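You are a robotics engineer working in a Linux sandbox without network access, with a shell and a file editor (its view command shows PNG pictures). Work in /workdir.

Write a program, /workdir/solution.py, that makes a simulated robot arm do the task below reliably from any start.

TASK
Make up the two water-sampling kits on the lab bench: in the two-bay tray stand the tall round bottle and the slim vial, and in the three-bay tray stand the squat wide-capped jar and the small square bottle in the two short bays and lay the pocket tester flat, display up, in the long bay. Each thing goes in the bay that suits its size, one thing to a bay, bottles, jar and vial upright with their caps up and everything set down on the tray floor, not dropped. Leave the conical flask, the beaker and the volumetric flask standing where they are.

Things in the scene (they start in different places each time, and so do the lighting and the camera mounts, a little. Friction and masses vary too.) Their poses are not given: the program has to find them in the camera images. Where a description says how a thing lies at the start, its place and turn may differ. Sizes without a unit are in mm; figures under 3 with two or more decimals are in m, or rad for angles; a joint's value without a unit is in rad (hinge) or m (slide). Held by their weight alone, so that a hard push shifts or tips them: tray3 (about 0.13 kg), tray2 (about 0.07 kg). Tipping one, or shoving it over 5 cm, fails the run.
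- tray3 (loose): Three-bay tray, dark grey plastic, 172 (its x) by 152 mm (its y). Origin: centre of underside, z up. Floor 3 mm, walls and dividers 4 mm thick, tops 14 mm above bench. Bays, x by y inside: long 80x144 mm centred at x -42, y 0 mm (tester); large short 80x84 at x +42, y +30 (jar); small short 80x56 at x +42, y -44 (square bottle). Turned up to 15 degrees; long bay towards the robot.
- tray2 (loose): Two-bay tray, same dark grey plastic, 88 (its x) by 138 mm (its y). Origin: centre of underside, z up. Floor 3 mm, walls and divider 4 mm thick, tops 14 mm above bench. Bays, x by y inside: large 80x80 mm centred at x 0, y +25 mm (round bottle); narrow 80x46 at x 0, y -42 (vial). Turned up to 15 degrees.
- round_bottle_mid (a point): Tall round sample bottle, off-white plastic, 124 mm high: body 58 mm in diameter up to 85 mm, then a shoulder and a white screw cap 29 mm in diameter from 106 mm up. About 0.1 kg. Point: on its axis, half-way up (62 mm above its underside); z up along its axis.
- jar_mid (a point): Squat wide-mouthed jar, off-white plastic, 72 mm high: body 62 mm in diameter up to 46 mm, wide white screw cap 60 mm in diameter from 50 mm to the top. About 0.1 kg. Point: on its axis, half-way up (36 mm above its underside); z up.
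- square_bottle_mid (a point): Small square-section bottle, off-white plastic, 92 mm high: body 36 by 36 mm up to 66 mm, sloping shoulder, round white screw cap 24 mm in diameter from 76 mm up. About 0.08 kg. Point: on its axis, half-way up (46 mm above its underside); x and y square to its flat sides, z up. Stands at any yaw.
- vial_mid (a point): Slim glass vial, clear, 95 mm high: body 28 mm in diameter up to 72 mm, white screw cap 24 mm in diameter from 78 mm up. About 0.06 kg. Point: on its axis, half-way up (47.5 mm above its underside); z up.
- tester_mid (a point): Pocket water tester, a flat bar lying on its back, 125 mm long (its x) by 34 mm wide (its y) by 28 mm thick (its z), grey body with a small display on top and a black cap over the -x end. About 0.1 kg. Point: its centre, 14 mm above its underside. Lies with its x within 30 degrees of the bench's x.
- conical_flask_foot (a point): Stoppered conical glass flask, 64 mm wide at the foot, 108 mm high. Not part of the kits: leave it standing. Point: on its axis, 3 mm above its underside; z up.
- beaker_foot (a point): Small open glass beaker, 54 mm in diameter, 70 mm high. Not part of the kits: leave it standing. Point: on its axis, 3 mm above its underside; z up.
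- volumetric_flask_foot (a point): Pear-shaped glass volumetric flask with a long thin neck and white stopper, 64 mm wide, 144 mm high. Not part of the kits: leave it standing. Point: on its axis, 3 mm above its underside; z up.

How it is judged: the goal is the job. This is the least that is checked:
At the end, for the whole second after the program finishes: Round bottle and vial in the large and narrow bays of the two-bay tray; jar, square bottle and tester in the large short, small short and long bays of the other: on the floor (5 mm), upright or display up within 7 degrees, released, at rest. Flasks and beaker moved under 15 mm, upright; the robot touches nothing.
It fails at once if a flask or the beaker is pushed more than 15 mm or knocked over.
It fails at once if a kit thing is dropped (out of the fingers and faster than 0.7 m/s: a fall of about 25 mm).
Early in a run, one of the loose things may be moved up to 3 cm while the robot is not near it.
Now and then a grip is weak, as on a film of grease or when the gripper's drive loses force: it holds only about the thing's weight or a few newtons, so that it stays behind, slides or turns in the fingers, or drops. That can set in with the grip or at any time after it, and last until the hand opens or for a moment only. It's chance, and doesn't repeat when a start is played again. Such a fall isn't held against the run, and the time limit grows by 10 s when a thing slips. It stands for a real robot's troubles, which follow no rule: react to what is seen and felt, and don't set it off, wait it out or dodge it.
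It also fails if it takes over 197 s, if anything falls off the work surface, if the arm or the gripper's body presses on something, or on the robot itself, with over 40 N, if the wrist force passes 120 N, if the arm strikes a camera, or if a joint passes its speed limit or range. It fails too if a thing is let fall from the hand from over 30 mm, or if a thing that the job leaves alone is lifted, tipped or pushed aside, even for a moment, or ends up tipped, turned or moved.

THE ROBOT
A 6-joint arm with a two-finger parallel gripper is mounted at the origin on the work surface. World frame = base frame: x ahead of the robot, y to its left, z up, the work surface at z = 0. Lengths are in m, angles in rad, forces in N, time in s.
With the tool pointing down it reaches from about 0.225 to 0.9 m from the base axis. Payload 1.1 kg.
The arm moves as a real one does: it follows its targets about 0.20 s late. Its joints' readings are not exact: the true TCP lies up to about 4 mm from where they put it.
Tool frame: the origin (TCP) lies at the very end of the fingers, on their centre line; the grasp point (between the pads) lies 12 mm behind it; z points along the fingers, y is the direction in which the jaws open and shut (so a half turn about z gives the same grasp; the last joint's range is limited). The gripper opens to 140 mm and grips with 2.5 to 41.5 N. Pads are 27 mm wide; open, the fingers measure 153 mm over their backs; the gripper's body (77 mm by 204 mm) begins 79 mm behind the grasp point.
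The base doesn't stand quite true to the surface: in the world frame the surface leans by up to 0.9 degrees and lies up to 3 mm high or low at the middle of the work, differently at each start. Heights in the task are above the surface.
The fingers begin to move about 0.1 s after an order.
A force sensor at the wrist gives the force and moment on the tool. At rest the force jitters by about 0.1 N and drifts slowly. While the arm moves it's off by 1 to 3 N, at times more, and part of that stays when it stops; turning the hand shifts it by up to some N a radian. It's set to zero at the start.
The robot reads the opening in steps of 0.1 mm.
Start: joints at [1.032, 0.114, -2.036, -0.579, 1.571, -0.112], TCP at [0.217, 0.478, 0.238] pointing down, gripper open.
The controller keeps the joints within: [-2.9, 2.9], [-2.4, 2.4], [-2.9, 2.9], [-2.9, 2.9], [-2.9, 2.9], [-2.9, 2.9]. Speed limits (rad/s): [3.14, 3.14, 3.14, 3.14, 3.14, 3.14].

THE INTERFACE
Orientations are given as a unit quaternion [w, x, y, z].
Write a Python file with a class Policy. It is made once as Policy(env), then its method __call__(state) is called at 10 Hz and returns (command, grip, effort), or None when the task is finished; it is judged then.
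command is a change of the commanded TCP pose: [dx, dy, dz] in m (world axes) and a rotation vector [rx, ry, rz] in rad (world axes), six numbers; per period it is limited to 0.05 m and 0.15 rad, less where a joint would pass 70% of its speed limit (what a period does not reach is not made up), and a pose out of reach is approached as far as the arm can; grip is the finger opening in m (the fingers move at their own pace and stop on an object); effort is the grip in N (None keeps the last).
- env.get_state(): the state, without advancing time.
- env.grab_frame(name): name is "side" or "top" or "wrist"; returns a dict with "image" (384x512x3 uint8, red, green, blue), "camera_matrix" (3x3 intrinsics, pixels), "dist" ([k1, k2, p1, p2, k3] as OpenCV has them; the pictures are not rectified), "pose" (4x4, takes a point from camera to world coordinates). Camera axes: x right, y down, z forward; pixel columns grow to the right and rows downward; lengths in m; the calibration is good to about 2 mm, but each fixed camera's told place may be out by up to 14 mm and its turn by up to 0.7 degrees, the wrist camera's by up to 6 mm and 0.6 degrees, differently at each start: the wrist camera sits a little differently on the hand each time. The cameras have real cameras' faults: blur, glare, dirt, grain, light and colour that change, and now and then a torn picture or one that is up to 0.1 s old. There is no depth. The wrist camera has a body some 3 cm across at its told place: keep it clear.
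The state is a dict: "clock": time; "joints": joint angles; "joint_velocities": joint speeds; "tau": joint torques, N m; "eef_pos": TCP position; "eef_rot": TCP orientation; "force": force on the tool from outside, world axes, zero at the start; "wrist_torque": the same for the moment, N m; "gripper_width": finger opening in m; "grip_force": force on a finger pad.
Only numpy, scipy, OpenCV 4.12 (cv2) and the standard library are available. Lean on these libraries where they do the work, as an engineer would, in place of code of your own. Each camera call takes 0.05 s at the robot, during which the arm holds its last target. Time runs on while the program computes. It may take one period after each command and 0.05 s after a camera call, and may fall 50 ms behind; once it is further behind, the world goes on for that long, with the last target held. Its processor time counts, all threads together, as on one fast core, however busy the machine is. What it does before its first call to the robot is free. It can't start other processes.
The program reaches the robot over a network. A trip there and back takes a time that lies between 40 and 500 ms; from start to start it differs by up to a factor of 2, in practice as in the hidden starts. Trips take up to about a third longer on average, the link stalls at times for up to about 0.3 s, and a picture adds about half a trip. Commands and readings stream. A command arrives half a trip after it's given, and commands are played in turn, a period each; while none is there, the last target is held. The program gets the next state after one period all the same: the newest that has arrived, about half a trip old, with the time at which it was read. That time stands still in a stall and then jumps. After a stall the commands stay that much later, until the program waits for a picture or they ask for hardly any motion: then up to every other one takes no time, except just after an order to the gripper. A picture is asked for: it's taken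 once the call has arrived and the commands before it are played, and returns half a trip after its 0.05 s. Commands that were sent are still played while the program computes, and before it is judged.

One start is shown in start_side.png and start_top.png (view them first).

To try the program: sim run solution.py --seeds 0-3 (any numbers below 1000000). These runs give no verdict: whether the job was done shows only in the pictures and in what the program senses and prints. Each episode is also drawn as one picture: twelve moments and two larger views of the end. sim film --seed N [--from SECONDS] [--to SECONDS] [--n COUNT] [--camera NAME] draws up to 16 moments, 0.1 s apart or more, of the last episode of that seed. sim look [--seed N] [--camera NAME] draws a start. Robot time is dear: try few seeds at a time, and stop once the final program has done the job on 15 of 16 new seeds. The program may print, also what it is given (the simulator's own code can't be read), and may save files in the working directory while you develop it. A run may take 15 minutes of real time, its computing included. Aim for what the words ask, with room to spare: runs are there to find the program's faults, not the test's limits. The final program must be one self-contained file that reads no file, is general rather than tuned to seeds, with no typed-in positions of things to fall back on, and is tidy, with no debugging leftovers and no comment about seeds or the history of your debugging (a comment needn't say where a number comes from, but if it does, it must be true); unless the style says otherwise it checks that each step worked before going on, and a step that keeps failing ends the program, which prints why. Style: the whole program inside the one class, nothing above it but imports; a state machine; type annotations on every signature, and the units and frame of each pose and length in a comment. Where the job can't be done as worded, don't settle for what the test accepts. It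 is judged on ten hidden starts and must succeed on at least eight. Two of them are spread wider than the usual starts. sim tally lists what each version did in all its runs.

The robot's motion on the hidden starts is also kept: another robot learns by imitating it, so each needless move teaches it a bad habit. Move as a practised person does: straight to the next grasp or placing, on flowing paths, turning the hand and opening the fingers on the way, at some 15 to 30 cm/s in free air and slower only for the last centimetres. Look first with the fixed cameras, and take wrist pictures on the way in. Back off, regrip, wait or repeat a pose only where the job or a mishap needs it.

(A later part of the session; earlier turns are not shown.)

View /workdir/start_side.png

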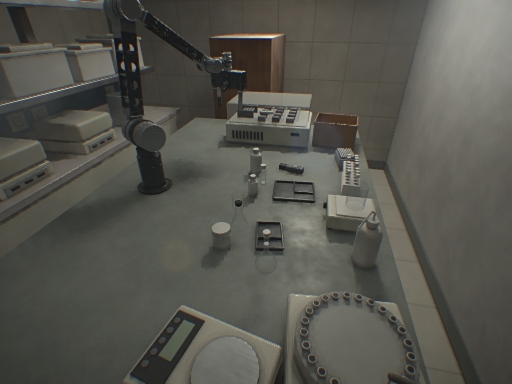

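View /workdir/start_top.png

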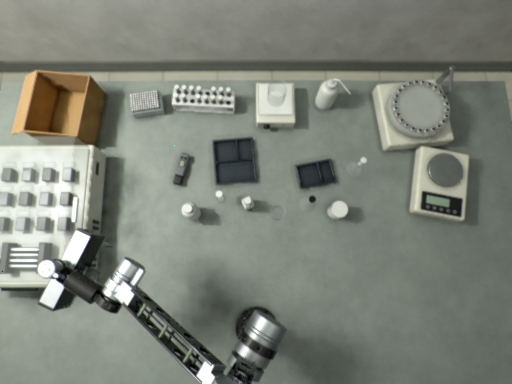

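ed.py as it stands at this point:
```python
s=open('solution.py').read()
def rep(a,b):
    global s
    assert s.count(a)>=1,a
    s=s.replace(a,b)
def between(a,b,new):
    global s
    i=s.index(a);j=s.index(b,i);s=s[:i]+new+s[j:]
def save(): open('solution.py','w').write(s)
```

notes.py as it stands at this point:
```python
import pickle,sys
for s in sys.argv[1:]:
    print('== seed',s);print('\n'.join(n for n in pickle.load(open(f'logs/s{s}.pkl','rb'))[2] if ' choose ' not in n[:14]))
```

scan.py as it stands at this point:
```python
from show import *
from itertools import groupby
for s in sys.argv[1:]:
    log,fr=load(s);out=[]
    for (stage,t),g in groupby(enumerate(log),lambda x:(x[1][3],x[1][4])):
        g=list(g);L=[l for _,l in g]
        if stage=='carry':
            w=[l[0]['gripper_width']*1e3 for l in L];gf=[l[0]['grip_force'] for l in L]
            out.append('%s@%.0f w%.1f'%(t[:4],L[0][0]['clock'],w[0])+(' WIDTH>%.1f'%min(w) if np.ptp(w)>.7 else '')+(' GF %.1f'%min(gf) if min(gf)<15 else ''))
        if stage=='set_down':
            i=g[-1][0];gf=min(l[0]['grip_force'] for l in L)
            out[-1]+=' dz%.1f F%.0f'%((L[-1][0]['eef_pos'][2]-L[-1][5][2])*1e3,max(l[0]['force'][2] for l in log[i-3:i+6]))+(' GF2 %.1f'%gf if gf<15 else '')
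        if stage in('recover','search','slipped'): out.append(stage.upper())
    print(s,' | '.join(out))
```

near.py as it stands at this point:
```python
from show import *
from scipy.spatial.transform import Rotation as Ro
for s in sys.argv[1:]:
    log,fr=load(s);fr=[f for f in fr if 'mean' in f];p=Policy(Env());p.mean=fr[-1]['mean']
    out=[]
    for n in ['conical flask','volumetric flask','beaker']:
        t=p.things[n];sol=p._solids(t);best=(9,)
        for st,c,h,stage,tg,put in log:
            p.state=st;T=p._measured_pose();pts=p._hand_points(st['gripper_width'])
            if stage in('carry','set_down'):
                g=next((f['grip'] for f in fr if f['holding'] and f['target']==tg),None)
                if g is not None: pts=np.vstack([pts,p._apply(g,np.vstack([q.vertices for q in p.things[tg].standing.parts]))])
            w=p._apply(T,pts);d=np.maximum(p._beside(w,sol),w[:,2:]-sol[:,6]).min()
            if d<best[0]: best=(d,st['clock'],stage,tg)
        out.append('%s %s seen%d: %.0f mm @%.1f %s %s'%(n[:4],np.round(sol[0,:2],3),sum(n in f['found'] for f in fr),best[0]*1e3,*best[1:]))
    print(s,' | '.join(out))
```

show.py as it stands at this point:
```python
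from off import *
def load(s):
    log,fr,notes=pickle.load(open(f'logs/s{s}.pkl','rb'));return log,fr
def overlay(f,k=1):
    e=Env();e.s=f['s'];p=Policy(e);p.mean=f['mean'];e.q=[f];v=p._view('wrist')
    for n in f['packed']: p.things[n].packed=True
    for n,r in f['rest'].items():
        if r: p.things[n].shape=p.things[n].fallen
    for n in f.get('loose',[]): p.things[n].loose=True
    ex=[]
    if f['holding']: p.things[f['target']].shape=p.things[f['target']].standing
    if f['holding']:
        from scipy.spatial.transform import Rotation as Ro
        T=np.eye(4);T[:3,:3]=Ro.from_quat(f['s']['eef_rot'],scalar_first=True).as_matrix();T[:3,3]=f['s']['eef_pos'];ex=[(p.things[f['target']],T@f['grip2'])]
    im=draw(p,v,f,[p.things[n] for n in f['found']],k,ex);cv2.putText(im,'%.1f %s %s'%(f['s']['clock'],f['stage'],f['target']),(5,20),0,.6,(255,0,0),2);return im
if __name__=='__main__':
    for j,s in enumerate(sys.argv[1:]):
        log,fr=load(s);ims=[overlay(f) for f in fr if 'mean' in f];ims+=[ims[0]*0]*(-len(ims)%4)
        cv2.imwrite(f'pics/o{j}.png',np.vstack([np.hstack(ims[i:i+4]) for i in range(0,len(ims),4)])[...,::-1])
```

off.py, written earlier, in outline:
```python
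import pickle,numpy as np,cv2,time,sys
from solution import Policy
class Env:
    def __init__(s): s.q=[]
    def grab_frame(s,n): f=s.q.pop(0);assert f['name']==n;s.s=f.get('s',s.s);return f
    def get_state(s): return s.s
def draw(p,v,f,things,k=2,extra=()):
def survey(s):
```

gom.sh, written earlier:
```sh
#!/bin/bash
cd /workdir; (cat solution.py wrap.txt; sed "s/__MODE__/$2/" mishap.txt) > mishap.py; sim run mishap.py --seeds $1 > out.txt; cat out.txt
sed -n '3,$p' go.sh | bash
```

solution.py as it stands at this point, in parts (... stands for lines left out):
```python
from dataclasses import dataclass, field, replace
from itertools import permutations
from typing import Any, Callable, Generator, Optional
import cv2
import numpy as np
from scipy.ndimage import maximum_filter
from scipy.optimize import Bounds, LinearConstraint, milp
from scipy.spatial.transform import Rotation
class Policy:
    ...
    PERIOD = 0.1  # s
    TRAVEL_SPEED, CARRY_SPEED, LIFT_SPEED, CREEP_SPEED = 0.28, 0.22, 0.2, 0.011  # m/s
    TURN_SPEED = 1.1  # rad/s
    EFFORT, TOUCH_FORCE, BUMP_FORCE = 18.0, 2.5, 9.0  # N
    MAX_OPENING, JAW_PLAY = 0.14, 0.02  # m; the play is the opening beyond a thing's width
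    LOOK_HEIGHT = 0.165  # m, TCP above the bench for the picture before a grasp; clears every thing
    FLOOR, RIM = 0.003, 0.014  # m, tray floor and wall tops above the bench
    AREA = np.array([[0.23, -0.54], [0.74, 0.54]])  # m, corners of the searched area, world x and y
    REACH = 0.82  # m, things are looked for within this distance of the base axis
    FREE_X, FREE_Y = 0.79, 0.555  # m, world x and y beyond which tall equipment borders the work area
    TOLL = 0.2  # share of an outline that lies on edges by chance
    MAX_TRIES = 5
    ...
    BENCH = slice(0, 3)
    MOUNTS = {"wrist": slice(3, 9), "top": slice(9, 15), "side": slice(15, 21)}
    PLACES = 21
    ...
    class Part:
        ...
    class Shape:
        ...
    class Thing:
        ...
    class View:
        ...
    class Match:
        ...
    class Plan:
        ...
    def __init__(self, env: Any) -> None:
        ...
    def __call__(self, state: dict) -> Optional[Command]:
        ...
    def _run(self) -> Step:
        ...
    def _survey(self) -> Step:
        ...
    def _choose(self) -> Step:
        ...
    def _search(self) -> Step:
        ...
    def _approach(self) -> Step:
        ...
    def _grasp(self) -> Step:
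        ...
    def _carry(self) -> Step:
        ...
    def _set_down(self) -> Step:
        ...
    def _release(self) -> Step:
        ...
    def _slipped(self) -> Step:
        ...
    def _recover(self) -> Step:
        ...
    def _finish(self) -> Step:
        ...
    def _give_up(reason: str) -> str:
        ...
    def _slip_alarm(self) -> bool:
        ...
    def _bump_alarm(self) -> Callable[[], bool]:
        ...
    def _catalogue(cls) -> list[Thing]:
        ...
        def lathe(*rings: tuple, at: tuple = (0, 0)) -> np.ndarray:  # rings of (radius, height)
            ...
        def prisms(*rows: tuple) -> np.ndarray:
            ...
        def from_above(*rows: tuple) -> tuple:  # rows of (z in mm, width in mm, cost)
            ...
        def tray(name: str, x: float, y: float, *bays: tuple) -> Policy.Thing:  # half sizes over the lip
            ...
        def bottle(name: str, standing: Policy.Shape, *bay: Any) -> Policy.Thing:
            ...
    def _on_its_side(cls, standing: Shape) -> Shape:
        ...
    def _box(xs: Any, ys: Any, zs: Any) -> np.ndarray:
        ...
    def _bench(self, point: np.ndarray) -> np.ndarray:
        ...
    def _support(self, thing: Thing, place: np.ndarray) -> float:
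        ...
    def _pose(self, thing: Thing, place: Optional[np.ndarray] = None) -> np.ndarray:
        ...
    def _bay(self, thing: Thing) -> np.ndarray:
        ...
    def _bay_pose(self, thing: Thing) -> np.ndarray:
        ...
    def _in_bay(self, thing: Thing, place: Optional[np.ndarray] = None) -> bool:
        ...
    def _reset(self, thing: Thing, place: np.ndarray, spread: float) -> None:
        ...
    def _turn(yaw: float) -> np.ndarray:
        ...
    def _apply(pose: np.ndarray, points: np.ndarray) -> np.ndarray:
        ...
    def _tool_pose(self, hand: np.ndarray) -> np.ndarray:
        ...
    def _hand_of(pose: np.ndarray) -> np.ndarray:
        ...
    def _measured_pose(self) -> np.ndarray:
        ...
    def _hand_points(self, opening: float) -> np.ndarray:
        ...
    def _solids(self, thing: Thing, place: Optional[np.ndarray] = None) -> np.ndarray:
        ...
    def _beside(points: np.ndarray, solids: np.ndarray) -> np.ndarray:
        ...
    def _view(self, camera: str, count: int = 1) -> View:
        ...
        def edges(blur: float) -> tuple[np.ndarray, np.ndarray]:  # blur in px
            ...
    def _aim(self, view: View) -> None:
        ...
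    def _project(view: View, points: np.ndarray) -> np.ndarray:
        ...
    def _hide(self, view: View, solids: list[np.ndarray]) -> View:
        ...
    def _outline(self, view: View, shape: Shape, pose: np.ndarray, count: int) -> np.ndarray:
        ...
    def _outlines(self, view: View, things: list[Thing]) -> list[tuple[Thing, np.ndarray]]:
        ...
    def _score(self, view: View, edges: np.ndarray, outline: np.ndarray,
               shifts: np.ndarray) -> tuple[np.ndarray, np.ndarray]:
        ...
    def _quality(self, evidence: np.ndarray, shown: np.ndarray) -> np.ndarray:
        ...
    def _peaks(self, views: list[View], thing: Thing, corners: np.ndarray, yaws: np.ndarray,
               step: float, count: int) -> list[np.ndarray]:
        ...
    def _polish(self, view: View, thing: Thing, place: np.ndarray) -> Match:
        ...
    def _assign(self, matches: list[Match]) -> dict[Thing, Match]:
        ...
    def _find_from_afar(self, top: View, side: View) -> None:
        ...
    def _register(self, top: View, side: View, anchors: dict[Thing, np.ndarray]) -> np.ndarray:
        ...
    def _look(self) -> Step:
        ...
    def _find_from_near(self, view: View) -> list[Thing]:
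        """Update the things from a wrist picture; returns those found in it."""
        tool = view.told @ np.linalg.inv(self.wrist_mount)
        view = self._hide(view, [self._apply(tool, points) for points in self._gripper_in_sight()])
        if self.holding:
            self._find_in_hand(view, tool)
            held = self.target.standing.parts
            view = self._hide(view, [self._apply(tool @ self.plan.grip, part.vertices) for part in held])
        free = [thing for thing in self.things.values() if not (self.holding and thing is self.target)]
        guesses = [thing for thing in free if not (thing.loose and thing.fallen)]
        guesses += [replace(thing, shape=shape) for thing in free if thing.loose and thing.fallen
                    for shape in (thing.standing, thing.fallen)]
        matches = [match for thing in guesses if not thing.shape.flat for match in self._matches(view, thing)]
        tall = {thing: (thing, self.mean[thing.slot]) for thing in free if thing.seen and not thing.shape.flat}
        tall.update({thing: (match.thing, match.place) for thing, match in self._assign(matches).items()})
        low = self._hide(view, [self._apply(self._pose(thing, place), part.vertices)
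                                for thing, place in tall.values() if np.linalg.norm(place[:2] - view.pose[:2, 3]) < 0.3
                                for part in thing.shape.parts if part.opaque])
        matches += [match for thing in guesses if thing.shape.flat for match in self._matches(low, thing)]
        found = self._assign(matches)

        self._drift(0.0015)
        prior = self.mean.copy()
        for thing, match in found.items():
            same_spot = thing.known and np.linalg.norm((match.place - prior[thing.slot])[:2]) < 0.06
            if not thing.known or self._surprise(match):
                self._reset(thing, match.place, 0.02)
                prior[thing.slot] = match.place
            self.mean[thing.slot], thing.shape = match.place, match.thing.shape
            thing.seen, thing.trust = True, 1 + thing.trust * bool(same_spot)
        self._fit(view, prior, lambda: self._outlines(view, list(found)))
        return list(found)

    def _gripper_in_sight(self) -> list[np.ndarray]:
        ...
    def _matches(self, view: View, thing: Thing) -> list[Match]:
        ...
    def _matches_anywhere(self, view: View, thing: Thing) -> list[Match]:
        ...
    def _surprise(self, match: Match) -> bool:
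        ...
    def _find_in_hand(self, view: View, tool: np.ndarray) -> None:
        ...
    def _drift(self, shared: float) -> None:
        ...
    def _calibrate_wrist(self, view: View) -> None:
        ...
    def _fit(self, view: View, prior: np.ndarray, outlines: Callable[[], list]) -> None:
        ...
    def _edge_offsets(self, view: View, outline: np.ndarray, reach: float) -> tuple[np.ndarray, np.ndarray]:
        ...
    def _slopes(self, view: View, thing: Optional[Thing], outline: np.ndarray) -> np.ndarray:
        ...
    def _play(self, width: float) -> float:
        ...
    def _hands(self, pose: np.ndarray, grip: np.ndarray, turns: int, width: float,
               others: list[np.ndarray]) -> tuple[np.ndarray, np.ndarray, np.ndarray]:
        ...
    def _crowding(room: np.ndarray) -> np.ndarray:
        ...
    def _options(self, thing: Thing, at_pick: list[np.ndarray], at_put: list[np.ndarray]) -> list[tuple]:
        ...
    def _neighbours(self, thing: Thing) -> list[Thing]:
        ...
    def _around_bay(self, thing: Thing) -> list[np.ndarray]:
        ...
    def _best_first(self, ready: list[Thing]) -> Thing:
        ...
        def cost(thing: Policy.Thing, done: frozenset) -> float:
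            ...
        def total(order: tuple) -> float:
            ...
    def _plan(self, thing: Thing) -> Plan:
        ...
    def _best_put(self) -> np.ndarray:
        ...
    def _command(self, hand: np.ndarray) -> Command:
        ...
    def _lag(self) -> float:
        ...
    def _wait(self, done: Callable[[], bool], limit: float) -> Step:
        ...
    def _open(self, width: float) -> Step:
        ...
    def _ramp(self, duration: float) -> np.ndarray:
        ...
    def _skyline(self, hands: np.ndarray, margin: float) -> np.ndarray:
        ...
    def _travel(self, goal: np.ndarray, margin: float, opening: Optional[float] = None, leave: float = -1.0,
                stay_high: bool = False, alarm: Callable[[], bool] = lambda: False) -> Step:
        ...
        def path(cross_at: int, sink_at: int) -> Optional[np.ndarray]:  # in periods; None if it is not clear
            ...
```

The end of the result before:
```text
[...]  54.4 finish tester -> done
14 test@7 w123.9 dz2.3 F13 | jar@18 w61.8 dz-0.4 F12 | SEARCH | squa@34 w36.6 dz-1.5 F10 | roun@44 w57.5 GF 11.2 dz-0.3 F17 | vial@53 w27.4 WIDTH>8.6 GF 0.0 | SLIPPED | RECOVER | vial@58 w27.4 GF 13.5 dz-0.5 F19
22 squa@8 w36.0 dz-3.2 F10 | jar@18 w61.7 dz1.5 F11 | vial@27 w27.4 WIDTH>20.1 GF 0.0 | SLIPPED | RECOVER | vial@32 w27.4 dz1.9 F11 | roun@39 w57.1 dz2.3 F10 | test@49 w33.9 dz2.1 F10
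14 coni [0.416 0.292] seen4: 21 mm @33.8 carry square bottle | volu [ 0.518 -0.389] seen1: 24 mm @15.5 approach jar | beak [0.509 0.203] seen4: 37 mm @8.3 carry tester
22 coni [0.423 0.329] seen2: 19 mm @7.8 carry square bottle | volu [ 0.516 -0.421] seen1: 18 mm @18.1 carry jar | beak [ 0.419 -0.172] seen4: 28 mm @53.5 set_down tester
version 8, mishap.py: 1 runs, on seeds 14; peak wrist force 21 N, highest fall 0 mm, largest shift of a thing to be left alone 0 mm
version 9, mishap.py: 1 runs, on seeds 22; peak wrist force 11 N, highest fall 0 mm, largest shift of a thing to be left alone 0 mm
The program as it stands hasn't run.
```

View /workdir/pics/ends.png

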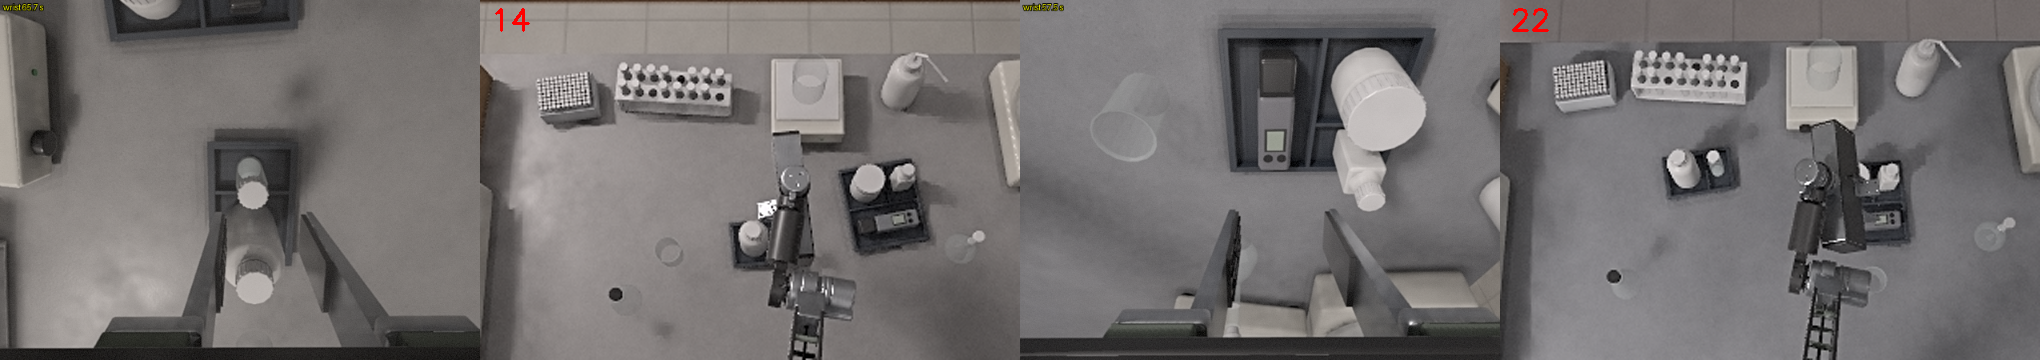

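```bash
cd /workdir && python3 - <<'E'
from ed import *
rep("""        found = self._assign(matches)

        self._drift""","""        for match in matches:  # seen from askew, a standing bottle looks much like a fallen one
            match.worth -= 0.05 * (match.thing.shape is match.thing.fallen)
        found = self._assign(matches)

        self._drift""")
save()
t=open('mishap.txt').read()
t=t.replace("""            if m=='stay' and""","""            if isinstance(m,float) and r=='carry':
                yield from self._open(self.plan.width)
                yield from self._travel(np.r_[self.hand[:2],self._bench(self.hand)+m,self.hand[3:]],-1.)
                yield from self._wait(lambda:False,.6); self.opening=0.
                yield from self._wait(lambda:self.state['grip_force']>12,1.2)
            if m=='stay' and""")
open('mishap.txt','w').write(t)
E
./gom.sh 23 "{'vial':0.086,'round bottle':0.108,'square bottle':0.078,'jar':0.058}"; python3 notes.py 23| cut -c1-220; python3 scan.py 23; OMP_NUM_THREADS=1 python3 near.py 23;  OMP_NUM_THREADS=1 python3 show.py 23; sim tally | tail -2
```

View /workdir/pics/o0.png

```text
seed 23: ran (60.98 s, 4.7 s of it while the program computed)
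  peaks (forces smoothed over 0.04 s; joint_speed as a share of its limit): {'wrist_N': 16.73, 'joint_speed': 0.3}
  printed:
    The vial slid in the fingers.
    The round bottle slid in the fingers.
    The square bottle slid in the fingers.
    Both kits are made up.
    LOG 82359464 sur app gra car set rel app gra car sli car set rel app gra car sli car set rel app gra car set rel app gra car sli car set rel fin
seed 23 drawn, picture: /workdir/pics/film_53_23.png
1 run
== seed 23
  0.0 survey None -> choose
        look 0.13s bench [1.1 2.  0.1] jar* 0.80 [-5  3  0] | squa* 0.62 [-1  1  1] | vial* 0.66 [-1  3  0] | beak 0.00  | thre* 0.84 [0 4 0]
  1.1 approach jar -> grasp pick [ 0.443  0.103  0.027  1.045 -0.   ] put [ 0.673  0.041  0.03   0.844 -0.   ] w 0.062 clr 0.022
  5.8 grasp jar -> carry
        look 0.08s bench [1.7 2.4 0.2] beak 0.28  | thre* 0.80 [1 2 0]
        look   in hand [ -0.1 -31.    0. ]
  9.8 carry jar -> set_down
 12.3 set_down jar -> release
        look 0.07s bench [ 2.5 -0.7 -1.2] jar* 0.77 [ 1 -1  0] | beak 0.00  | thre* 0.81 [0 0 0]
 13.6 release jar -> choose
        look 0.14s bench [ 1.2  1.5 -0.1] jar* 0.77 [-1 -1  0] | squa* 0.62 [-15  -9  -5] | vial* 0.67 [-1 -1  0] | beak 0.45  | thre* 0.91 [-1 -1  0]
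 14.1 approach vial -> grasp pick [ 0.514  0.137  0.043  0.782 -0.   ] put [ 0.658 -0.214  0.046  0.639 -0.   ] w 0.028 clr 0.028
 16.0 grasp vial -> carry
 19.6 carry vial -> slipped
 19.8 slipped vial -> carry
        look 0.08s bench [ 2.   1.6 -7.5] beak 0.42  | two-* 0.81 [4 4 0]
        look   in hand [-2.  1.  0.]
 20.1 carry vial -> set_down
 23.1 set_down vial -> release
        look 0.07s bench [ 2.5  1.5 -8.7] vial* 0.56 [1 0 0] | beak 0.35  | two-* 0.83 [ 0 -1  0]
 24.9 release vial -> choose
        look 0.10s bench [ 2.3  2.  -8.5] roun* 0.72 [2 1 0] | beak 0.25  | test* 0.87 [4 3 1]
 25.4 approach round bottle -> grasp pick [ 0.531 -0.368  0.061  0.519 -0.   ] put [ 0.672 -0.143  0.062  0.633 -0.   ] w 0.058 clr 0.018
 27.4 grasp round bottle -> carry
 31.0 carry round bottle -> slipped
 31.1 slipped round bottle -> carry
        look 0.18s bench [ 3.3  1.8 -6.5] jar* 0.84 [2 3 0] | squa* 0.52 [2 3 1] | beak 0.22  | thre* 0.80 [3 3 0] | two-* 0.76 [0 1 0] | test* 0.86 [-2  0  0]
        look   in hand [0. 0. 0.]
 31.4 carry round bottle -> set_down
 33.8 set_down round bottle -> release
        look 0.11s bench [ 3.6  0.4 -3.7] jar* 0.78 [ 0 -1  0] | roun* 0.58 [ 0 -1  0] | beak 0.31  | thre* 0.79 [ 0 -1  0] | two-* 0.70 [-1 -1  0]
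 36.9 release round bottle -> choose
        look 0.12s bench [ 3.3  1.  -3.3] vial* 0.83 [2 0 0] | beak* 0.52 [ 415 -157    2] | two-* 0.79 [2 1 0] | test* 0.88 [1 0 0]
 37.4 approach tester -> grasp pick [ 0.49  -0.246  0.019 -1.108 -0.   ] put [ 0.589  0.032  0.021 -1.773 -0.   ] w 0.034 clr 0.017
 40.2 grasp tester -> carry
        look 0.12s bench [ 2.8  0.5 -4.2] jar* 0.76 [-2 -2  0] | squa 0.57  | beak 0.47  | thre* 0.80 [-2 -2  0]
        look   in hand [-0. -3.  0.]
 42.0 carry tester -> set_down
 44.6 set_down tester -> release
        look 0.10s bench [ 3.1  0.3 -4.1] beak 0.00  | thre* 0.73 [0 0 0] | test* 0.78 [2 0 0]
 46.5 release tester -> choose
        look 0.13s bench [ 1.9  1.  -4.1] jar* 0.86 [-1  0  0] | squa* 0.56 [-1  0  3] | beak 0.43  | thre* 0.88 [-1  0  0] | test* 0.78 [0 0 0]
 47.0 approach square bottle -> grasp pick [ 0.461  0.013  0.037 -1.332 -0.   ] put [ 0.659 -0.03   0.04  -1.772 -0.   ] w 0.036 clr 0.028
 48.9 grasp square bottle -> carry
 52.6 carry square bottle -> slipped
 52.7 slipped square bottle -> carry
        look 0.12s bench [ 2.1  0.8 -3.7] roun* 0.73 [0 1 0] | beak 0.34  | thre* 0.73 [0 2 0] | two-* 0.86 [-1  1  0] | test* 0.89 [0 2 0]
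        look   in hand [-1.  3.  0.]
 53.0 carry square bottle -> set_down
 55.1 set_down square bottle -> release
        look 0.14s bench [ 3.1  0.7 -3.7] jar* 0.49 [1 0 0] | squa* 0.67 [ 1 -2  1] | roun* 0.71 [ 0 -1  0] | beak 0.33  | thre* 0.73 [ 1 -1  0] | test* 0.84 [0 0 0]
 57.5 release square bottle -> choose
        look 0.14s bench [ 2.6  0.7 -3.5] jar* 0.79 [0 0 0] | squa* 0.72 [0 0 0] | roun* 0.66 [0 0 0] | beak 0.31  | thre* 0.82 [0 0 0] | two-* 0.77 [0 0 0] | test* 0.91 [0 0 0]
 58.0 finish square bottle -> done
23 jar@10 w59.5 dz1.6 F10 | vial@20 w23.0 | SLIPPED | vial@20 w23.0 dz-1.9 F10 | roun@31 w28.4 | SLIPPED | roun@31 w28.4 dz-10.6 F9 | test@42 w33.9 dz-1.5 F17 | squa@53 w23.5 | SLIPPED | squa@53 w23.3 dz-5.2 F11
23 coni [0.409 0.313] seen0: 78 mm @18.2 grasp vial | volu [0.594 0.368] seen0: 129 mm @16.9 grasp vial | beak [ 0.413 -0.152] seen1: 26 mm @42.9 carry tester
version 10, mishap.py: 1 runs, on seeds 23; peak wrist force 17 N, highest fall 0 mm, largest shift of a thing to be left alone 0 mm
The program as it stands hasn't run.
```

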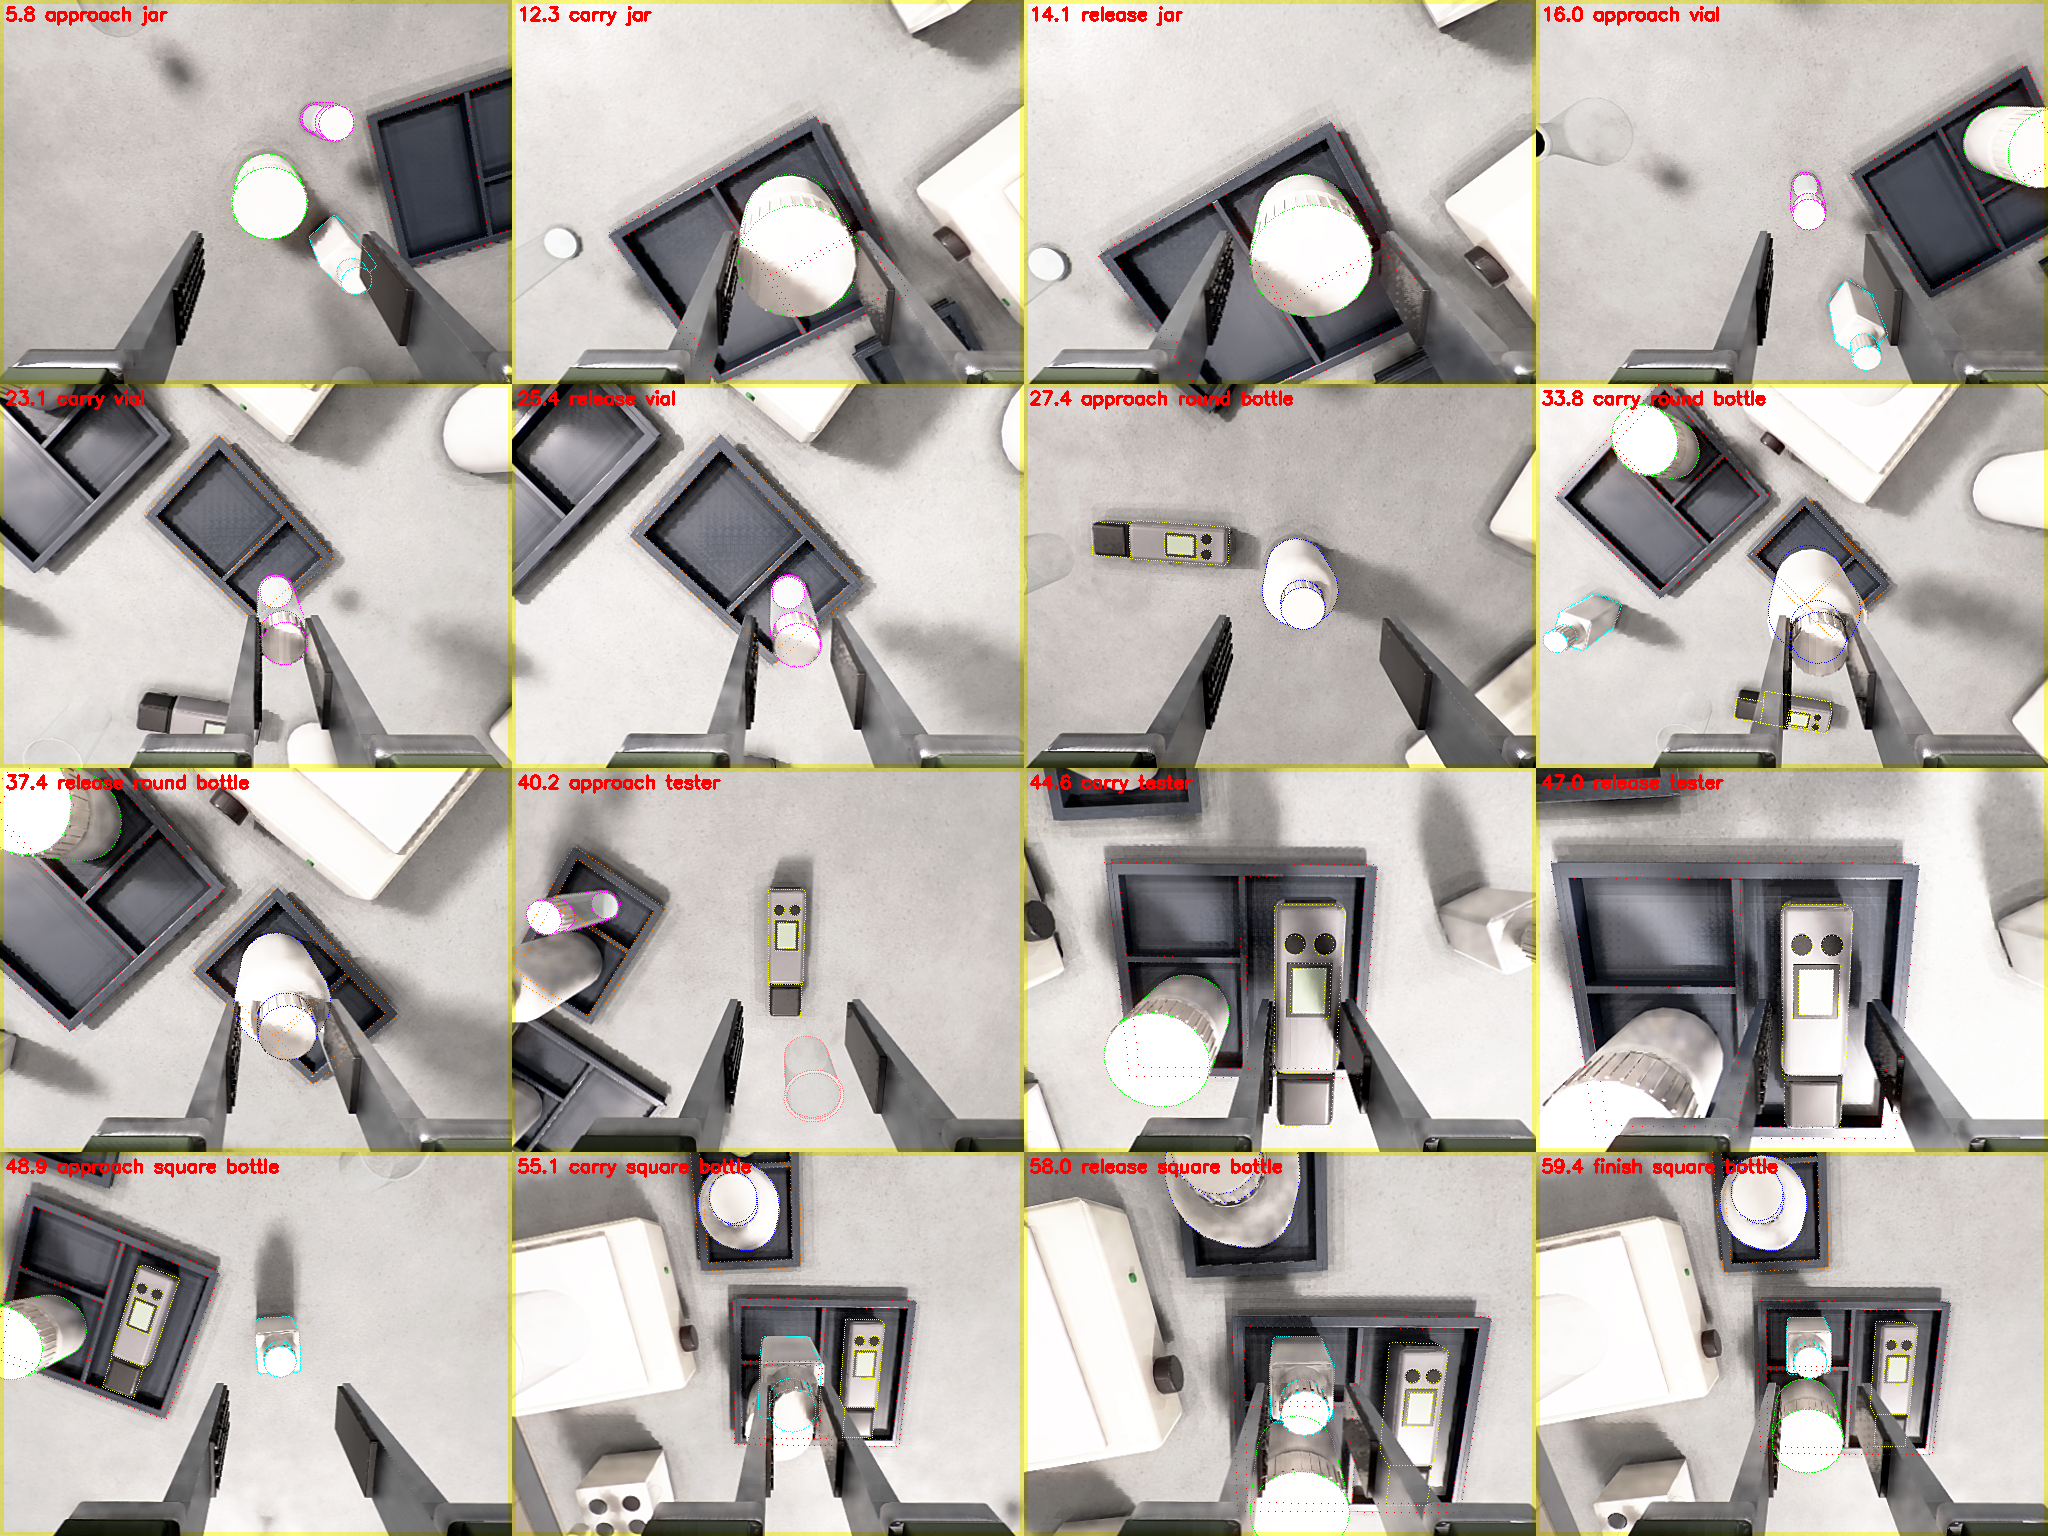

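```bash
cd /workdir && cat > equip.py <<'E'
from off import *
from multiprocessing import Pool
def job(s):
    p,e,top,side,fr,t=survey(s)
    # bird's-eye warp of the top view on planes at three heights
    ims=[]
    for z in (0.0,0.13):
        X,Y=np.meshgrid(np.arange(1.0,0.6,-.001),np.arange(.35,-.45,-.001),indexing='ij')
        P=np.stack([X,Y,p._bench(np.stack([X,Y],-1))+z],-1);u=p._project(top,P).astype(np.float32)
        im=cv2.remap(cv2.undistort(fr[0]['image'],fr[0]['camera_matrix'],fr[0]['dist']),u,None,cv2.INTER_CUBIC)
        for x in (.75,.8,.85,.9): cv2.line(im,(0,int((1-x)*1e3)),(799,int((1-x)*1e3)),(255,0,0) if x==.8 else (0,0,255),1)
        for y in np.arange(-.4,.31,.1): cv2.line(im,(int((.35-y)*1e3),0),(int((.35-y)*1e3),12),(0,255,0),2)
        ims.append(im)
    return np.hstack(ims),[p.mean[p.things[n].slot].copy() for n in('three-bay tray','two-bay tray')]
r=Pool(4).map(job,range(24))
for s,(_,t) in enumerate(r): print(s,t[0],t[1])
cv2.imwrite('pics/o0.png',np.vstack([r[s][0] for s in(4,8,13,19)])[...,::-1])
E
OMP_NUM_THREADS=1 python3 equip.py
```

View /workdir/pics/o0.png

```text
0 [ 0.681  0.164 -0.251] [ 0.624 -0.184  0.105]
1 [ 0.561 -0.175  0.209] [ 0.558  0.032 -0.105]
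2 [ 0.6    0.045 -0.209] [ 0.621 -0.166 -0.209]
3 [ 0.499 -0.169  0.042] [ 0.664  0.087 -0.168]
4 [ 0.698  0.155 -0.209] [ 0.616 -0.027 -0.168]
5 [ 0.52  -0.167 -0.105] [ 0.597  0.18  -0.251]
6 [ 0.669  0.113 -0.063] [ 0.667 -0.082 -0.063]
7 [ 0.523 -0.187 -0.147] [0.653 0.185 0.147]
8 [0.691 0.192 0.147] [ 0.528 -0.09  -0.063]
9 [ 0.546 -0.112  0.147] [0.526 0.071 0.209]
10 [ 0.63   0.085 -0.168] [ 0.672 -0.119  0.168]
11 [ 0.668  0.171 -0.209] [ 0.607 -0.073 -0.168]
12 [ 0.611 -0.222 -0.147] [ 0.536  0.071 -0.209]
13 [ 0.616 -0.228 -0.105] [ 0.625  0.246 -0.272]
14 [ 0.613 -0.233  0.209] [0.532 0.012 0.105]
15 [ 0.618  0.176 -0.209] [ 0.596 -0.201 -0.063]
16 [ 0.638 -0.263 -0.063] [0.569 0.129 0.209]
17 [ 0.556  0.043 -0.063] [ 0.51  -0.152  0.063]
18 [ 0.653 -0.232 -0.209] [0.664 0.054 0.042]
19 [ 0.613 -0.07  -0.209] [0.663 0.246 0.042]
20 [ 0.589 -0.036  0.   ] [0.58  0.187 0.272]
21 [ 0.519  0.039 -0.209] [ 0.665 -0.083 -0.209]
22 [ 0.588 -0.178  0.063] [0.655 0.179 0.168]
23 [ 0.626  0.016 -0.209] [ 0.666 -0.176 -0.147]
```

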